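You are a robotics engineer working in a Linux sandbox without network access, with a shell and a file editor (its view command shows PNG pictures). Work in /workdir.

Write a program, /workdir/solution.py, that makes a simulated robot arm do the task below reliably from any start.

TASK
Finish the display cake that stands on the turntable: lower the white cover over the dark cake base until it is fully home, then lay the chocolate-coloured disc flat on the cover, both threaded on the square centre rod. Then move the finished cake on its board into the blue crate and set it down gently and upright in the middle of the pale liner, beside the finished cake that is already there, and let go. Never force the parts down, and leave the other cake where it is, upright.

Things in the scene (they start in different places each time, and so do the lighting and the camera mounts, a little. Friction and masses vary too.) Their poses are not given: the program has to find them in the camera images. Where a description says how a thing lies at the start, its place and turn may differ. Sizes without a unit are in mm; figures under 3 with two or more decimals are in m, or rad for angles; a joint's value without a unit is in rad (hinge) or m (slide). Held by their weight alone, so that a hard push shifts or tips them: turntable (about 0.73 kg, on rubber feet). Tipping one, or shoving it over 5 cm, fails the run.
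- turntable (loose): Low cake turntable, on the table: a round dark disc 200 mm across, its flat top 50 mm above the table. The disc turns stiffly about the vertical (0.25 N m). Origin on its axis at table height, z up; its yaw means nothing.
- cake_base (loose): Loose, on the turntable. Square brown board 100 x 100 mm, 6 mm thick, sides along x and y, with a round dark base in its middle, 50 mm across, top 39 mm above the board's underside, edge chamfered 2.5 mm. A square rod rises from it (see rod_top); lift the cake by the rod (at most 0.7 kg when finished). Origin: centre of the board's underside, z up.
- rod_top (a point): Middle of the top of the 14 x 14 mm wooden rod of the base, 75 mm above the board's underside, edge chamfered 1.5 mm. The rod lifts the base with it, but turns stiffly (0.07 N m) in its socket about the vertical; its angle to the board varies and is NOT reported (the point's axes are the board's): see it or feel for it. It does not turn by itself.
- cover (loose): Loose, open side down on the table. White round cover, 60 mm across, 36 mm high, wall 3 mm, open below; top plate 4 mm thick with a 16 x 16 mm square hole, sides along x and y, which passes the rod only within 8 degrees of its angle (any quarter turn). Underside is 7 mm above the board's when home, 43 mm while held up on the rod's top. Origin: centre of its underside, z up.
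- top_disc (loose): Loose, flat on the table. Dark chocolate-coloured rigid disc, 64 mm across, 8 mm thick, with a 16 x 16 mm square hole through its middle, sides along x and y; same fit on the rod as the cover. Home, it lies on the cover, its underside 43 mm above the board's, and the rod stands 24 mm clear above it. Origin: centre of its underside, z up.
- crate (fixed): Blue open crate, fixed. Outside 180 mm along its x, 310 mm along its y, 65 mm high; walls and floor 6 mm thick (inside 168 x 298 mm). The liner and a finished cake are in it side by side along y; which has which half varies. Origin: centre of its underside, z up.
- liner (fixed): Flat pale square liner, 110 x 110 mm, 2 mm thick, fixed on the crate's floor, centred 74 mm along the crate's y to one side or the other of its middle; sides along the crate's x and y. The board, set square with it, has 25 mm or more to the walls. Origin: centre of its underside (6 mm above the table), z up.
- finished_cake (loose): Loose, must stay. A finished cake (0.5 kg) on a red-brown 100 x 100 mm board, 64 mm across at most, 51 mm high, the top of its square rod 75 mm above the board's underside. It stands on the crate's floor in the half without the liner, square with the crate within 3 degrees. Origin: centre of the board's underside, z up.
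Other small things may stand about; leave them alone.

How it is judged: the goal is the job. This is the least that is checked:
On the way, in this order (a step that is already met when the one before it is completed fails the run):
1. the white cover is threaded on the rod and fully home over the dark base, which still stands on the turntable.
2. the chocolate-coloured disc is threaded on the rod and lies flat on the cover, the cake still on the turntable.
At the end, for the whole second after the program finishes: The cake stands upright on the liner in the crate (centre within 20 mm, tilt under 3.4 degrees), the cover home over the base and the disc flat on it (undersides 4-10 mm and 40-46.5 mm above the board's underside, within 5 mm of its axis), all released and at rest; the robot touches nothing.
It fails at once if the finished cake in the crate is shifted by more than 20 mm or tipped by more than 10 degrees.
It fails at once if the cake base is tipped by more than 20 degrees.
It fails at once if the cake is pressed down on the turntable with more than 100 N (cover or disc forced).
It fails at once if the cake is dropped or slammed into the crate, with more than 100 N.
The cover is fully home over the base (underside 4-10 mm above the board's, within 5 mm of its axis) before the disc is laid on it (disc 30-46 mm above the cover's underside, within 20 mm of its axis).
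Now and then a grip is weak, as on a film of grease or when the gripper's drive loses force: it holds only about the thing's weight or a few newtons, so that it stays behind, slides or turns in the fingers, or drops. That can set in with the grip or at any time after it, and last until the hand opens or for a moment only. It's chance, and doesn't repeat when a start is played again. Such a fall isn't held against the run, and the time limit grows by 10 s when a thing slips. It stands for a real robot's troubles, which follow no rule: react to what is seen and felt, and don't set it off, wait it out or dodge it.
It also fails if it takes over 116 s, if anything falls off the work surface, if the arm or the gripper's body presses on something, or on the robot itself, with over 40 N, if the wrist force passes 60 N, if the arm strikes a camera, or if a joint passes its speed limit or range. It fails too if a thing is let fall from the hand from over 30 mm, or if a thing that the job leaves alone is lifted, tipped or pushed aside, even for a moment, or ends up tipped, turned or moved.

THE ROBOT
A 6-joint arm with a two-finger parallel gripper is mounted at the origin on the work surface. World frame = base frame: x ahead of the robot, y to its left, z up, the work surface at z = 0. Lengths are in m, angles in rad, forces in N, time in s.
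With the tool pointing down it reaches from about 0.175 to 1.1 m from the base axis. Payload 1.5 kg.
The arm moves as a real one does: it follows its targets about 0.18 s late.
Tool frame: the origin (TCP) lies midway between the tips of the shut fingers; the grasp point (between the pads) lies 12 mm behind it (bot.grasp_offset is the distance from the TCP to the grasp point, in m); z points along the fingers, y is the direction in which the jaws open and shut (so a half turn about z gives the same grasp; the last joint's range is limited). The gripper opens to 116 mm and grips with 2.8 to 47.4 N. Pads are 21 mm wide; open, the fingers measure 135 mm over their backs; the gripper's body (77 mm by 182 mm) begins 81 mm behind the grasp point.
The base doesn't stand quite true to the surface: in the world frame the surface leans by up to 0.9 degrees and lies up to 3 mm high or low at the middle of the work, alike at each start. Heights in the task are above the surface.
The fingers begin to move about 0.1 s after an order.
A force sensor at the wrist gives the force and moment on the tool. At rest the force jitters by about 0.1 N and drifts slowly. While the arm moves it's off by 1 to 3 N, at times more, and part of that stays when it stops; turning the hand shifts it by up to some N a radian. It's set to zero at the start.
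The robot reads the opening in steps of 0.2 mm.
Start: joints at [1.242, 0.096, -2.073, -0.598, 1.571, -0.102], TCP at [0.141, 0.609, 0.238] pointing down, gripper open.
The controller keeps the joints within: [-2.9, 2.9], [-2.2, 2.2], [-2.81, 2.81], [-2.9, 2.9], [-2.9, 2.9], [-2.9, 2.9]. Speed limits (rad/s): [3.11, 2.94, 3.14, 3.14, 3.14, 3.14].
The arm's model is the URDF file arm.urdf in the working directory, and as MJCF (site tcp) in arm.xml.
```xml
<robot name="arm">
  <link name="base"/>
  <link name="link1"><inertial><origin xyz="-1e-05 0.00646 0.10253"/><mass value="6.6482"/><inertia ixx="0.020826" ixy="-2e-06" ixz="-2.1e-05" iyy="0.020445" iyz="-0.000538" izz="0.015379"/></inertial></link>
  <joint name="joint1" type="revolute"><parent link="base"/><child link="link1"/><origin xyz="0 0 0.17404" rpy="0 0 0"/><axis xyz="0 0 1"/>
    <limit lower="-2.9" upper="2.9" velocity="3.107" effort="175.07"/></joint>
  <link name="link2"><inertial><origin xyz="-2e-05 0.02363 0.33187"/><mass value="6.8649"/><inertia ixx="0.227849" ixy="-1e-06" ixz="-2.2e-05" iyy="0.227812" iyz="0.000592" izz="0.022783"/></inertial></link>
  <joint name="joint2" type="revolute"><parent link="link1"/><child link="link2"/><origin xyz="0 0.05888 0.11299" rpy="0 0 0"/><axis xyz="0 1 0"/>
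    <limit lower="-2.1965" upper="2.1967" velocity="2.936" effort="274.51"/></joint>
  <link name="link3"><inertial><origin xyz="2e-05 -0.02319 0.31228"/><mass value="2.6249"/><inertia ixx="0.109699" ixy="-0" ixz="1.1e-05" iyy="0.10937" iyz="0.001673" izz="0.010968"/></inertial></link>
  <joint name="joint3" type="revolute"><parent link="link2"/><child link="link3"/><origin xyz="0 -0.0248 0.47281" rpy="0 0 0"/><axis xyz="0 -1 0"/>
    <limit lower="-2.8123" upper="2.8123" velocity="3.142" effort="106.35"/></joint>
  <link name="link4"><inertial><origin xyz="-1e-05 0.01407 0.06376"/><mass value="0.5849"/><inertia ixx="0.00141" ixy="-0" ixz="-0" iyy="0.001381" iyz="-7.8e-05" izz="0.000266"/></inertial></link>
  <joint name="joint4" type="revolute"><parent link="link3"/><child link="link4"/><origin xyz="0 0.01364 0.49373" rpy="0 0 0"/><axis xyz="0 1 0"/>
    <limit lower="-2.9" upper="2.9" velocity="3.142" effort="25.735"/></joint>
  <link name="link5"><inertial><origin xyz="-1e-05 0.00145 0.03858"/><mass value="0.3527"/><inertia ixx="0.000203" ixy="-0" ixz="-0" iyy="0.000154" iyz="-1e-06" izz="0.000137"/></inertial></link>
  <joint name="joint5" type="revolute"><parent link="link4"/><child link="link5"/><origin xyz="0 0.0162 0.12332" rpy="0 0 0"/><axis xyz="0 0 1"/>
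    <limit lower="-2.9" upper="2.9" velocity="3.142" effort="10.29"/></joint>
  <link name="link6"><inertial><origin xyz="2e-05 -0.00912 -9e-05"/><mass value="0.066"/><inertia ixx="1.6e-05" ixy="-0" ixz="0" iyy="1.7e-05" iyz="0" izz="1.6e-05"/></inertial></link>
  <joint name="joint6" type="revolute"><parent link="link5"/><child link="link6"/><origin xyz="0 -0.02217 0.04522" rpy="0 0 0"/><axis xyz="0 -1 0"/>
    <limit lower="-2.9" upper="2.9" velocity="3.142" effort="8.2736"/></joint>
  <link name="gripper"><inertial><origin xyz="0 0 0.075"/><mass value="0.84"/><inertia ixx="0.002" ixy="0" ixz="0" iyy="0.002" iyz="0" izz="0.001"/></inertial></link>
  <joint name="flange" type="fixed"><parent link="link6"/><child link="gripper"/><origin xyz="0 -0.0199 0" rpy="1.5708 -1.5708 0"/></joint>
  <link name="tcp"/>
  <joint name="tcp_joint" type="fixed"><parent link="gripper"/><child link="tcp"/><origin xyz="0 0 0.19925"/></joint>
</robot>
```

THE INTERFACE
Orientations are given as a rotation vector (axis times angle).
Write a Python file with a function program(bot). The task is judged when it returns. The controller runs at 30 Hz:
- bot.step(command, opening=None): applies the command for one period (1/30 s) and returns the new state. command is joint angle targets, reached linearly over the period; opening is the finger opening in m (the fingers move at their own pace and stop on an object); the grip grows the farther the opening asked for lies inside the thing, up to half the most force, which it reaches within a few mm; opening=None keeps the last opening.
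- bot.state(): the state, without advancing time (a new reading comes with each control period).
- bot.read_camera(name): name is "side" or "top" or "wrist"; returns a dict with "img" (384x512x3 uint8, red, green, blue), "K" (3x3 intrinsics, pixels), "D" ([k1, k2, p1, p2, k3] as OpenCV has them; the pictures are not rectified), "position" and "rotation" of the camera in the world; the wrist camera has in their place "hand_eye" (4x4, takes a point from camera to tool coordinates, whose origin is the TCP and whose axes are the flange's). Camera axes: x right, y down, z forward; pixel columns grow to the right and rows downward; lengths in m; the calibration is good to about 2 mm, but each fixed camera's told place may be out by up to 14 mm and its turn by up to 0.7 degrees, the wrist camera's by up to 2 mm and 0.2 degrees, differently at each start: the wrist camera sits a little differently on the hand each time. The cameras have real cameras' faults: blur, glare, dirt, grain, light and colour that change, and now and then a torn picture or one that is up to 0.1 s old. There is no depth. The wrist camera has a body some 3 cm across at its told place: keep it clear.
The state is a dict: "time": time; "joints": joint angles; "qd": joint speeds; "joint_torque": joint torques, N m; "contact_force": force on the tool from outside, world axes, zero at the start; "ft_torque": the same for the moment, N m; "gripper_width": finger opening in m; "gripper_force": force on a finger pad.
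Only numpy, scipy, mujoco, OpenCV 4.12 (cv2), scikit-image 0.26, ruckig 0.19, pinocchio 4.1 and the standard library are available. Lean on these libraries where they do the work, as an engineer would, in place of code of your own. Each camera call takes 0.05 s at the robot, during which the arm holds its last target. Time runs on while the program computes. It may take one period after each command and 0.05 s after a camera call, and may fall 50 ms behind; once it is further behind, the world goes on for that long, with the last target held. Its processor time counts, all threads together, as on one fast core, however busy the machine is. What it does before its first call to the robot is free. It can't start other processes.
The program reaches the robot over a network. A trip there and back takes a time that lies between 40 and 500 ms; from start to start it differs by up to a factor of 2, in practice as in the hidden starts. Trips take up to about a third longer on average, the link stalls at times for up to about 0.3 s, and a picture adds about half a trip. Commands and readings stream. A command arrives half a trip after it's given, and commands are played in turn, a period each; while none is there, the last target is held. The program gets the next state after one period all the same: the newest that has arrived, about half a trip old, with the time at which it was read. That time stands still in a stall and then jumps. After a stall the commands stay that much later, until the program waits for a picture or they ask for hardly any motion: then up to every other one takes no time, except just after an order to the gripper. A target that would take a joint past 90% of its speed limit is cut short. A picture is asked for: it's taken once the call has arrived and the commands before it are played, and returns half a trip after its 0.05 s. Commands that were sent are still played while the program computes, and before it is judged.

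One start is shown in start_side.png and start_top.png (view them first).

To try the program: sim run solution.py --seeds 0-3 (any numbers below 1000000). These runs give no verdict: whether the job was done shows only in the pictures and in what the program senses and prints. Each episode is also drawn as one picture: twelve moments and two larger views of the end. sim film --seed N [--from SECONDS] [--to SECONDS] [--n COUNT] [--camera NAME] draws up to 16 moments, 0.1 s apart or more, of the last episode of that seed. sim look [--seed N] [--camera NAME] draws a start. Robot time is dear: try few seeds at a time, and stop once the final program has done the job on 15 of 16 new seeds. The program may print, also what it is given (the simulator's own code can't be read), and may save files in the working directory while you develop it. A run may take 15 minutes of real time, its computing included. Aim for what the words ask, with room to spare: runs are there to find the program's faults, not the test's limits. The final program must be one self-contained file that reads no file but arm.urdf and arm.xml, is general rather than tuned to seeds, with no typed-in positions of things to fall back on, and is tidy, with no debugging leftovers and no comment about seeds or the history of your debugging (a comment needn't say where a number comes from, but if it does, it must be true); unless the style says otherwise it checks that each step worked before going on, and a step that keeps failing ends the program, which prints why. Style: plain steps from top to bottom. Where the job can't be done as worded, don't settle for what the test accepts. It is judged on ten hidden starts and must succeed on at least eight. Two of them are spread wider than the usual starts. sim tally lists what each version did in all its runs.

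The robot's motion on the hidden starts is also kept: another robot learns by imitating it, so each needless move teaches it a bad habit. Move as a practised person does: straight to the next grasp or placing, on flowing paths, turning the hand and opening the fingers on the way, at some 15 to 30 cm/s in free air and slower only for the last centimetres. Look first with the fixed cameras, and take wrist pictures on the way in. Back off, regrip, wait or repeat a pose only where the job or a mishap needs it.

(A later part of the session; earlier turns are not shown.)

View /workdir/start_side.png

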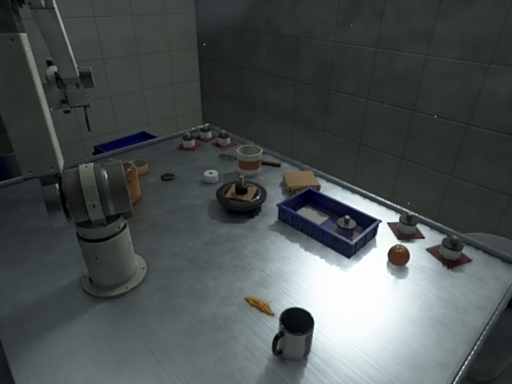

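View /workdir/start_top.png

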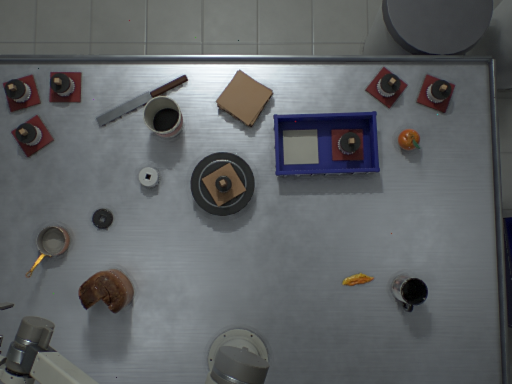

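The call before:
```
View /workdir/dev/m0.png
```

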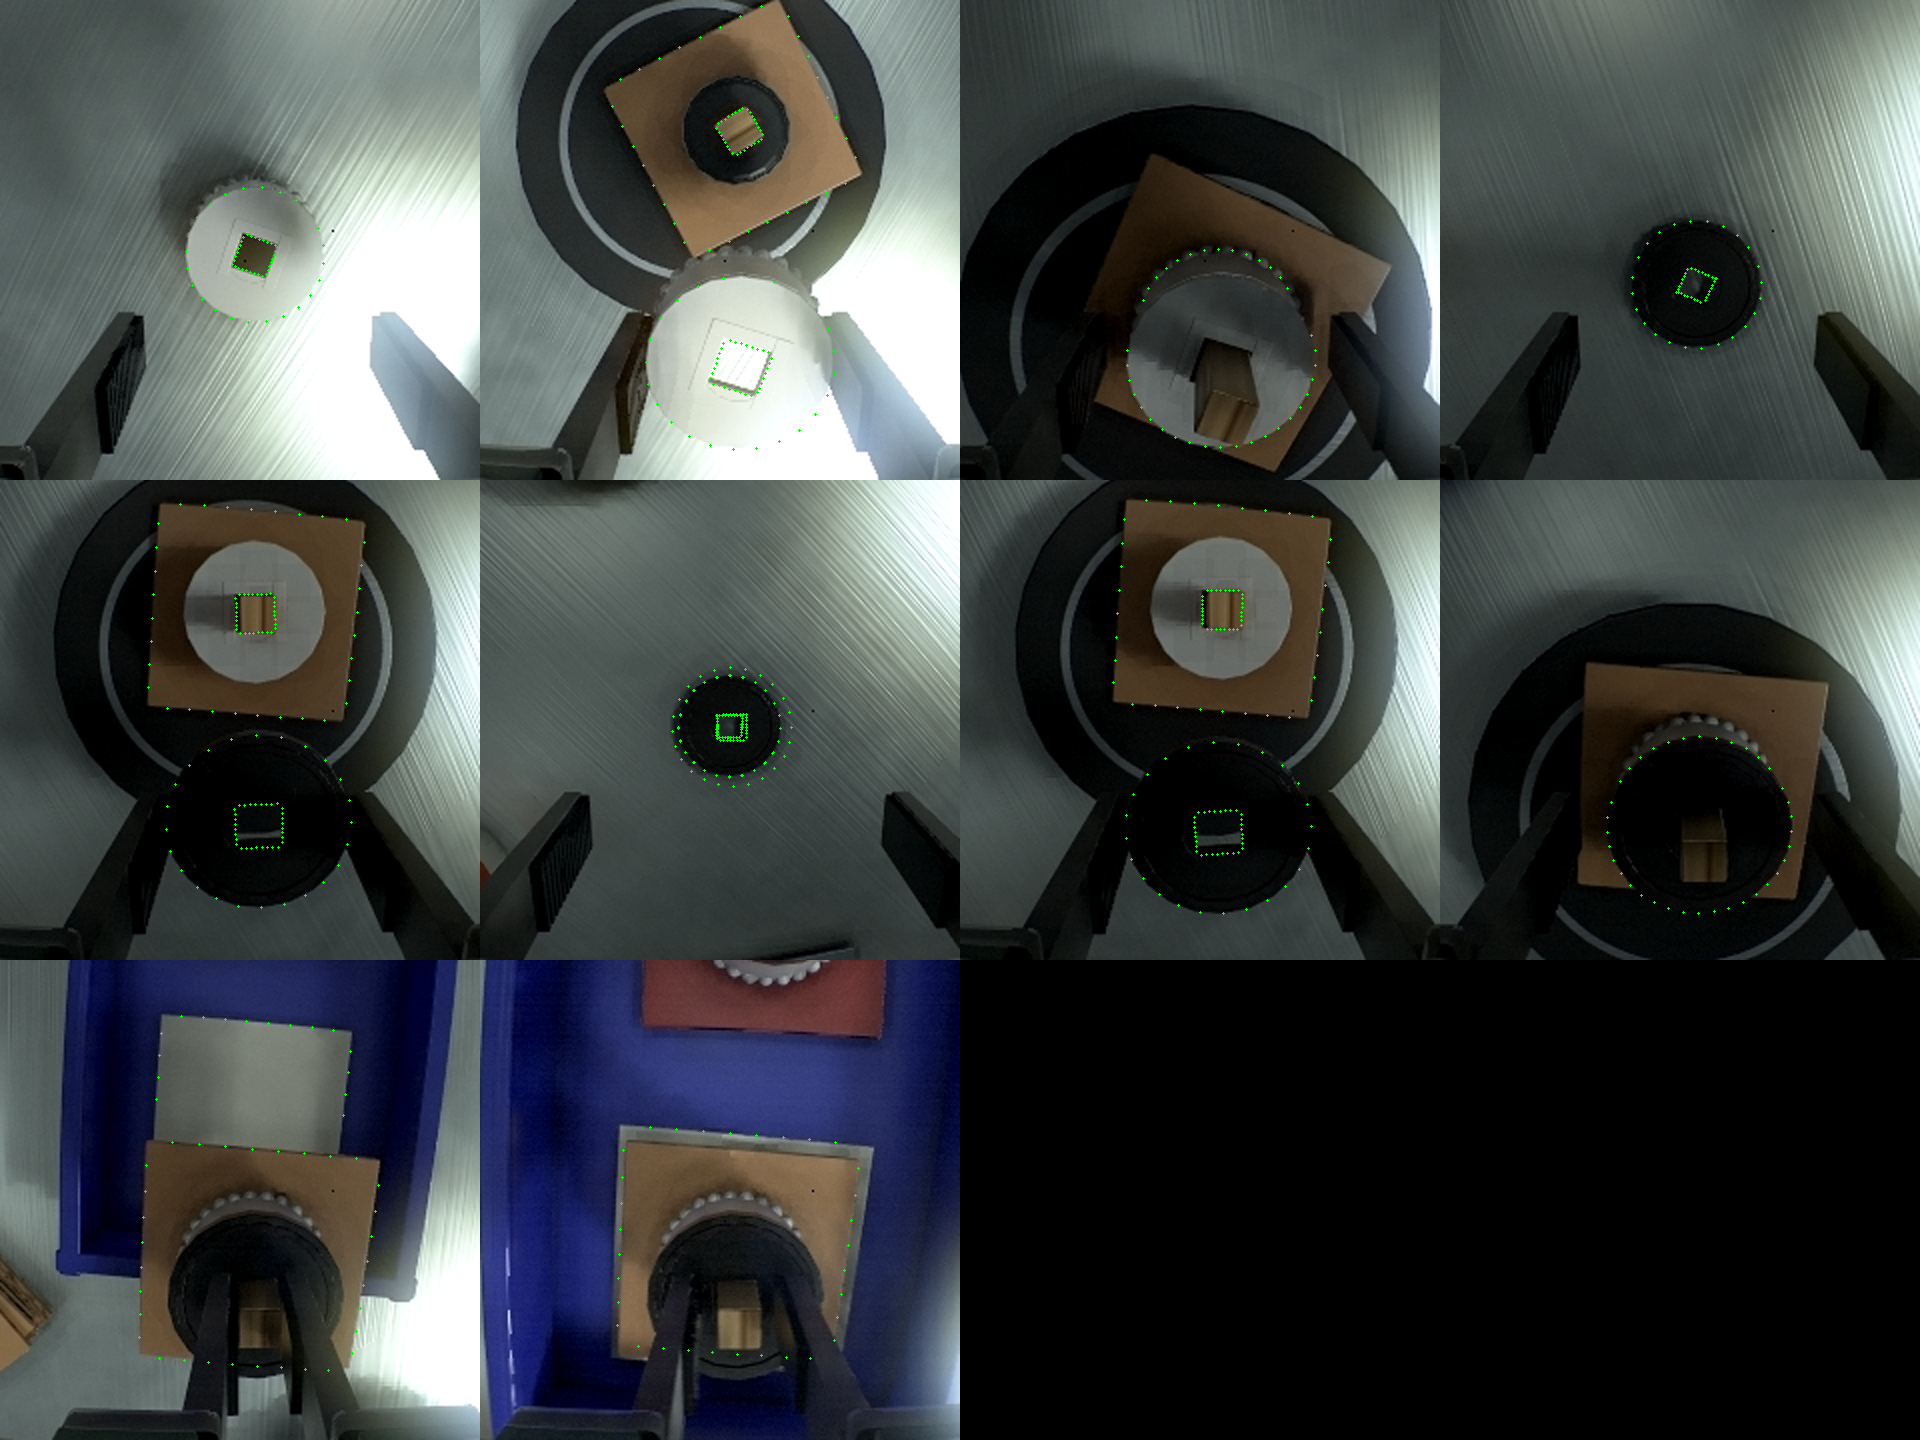

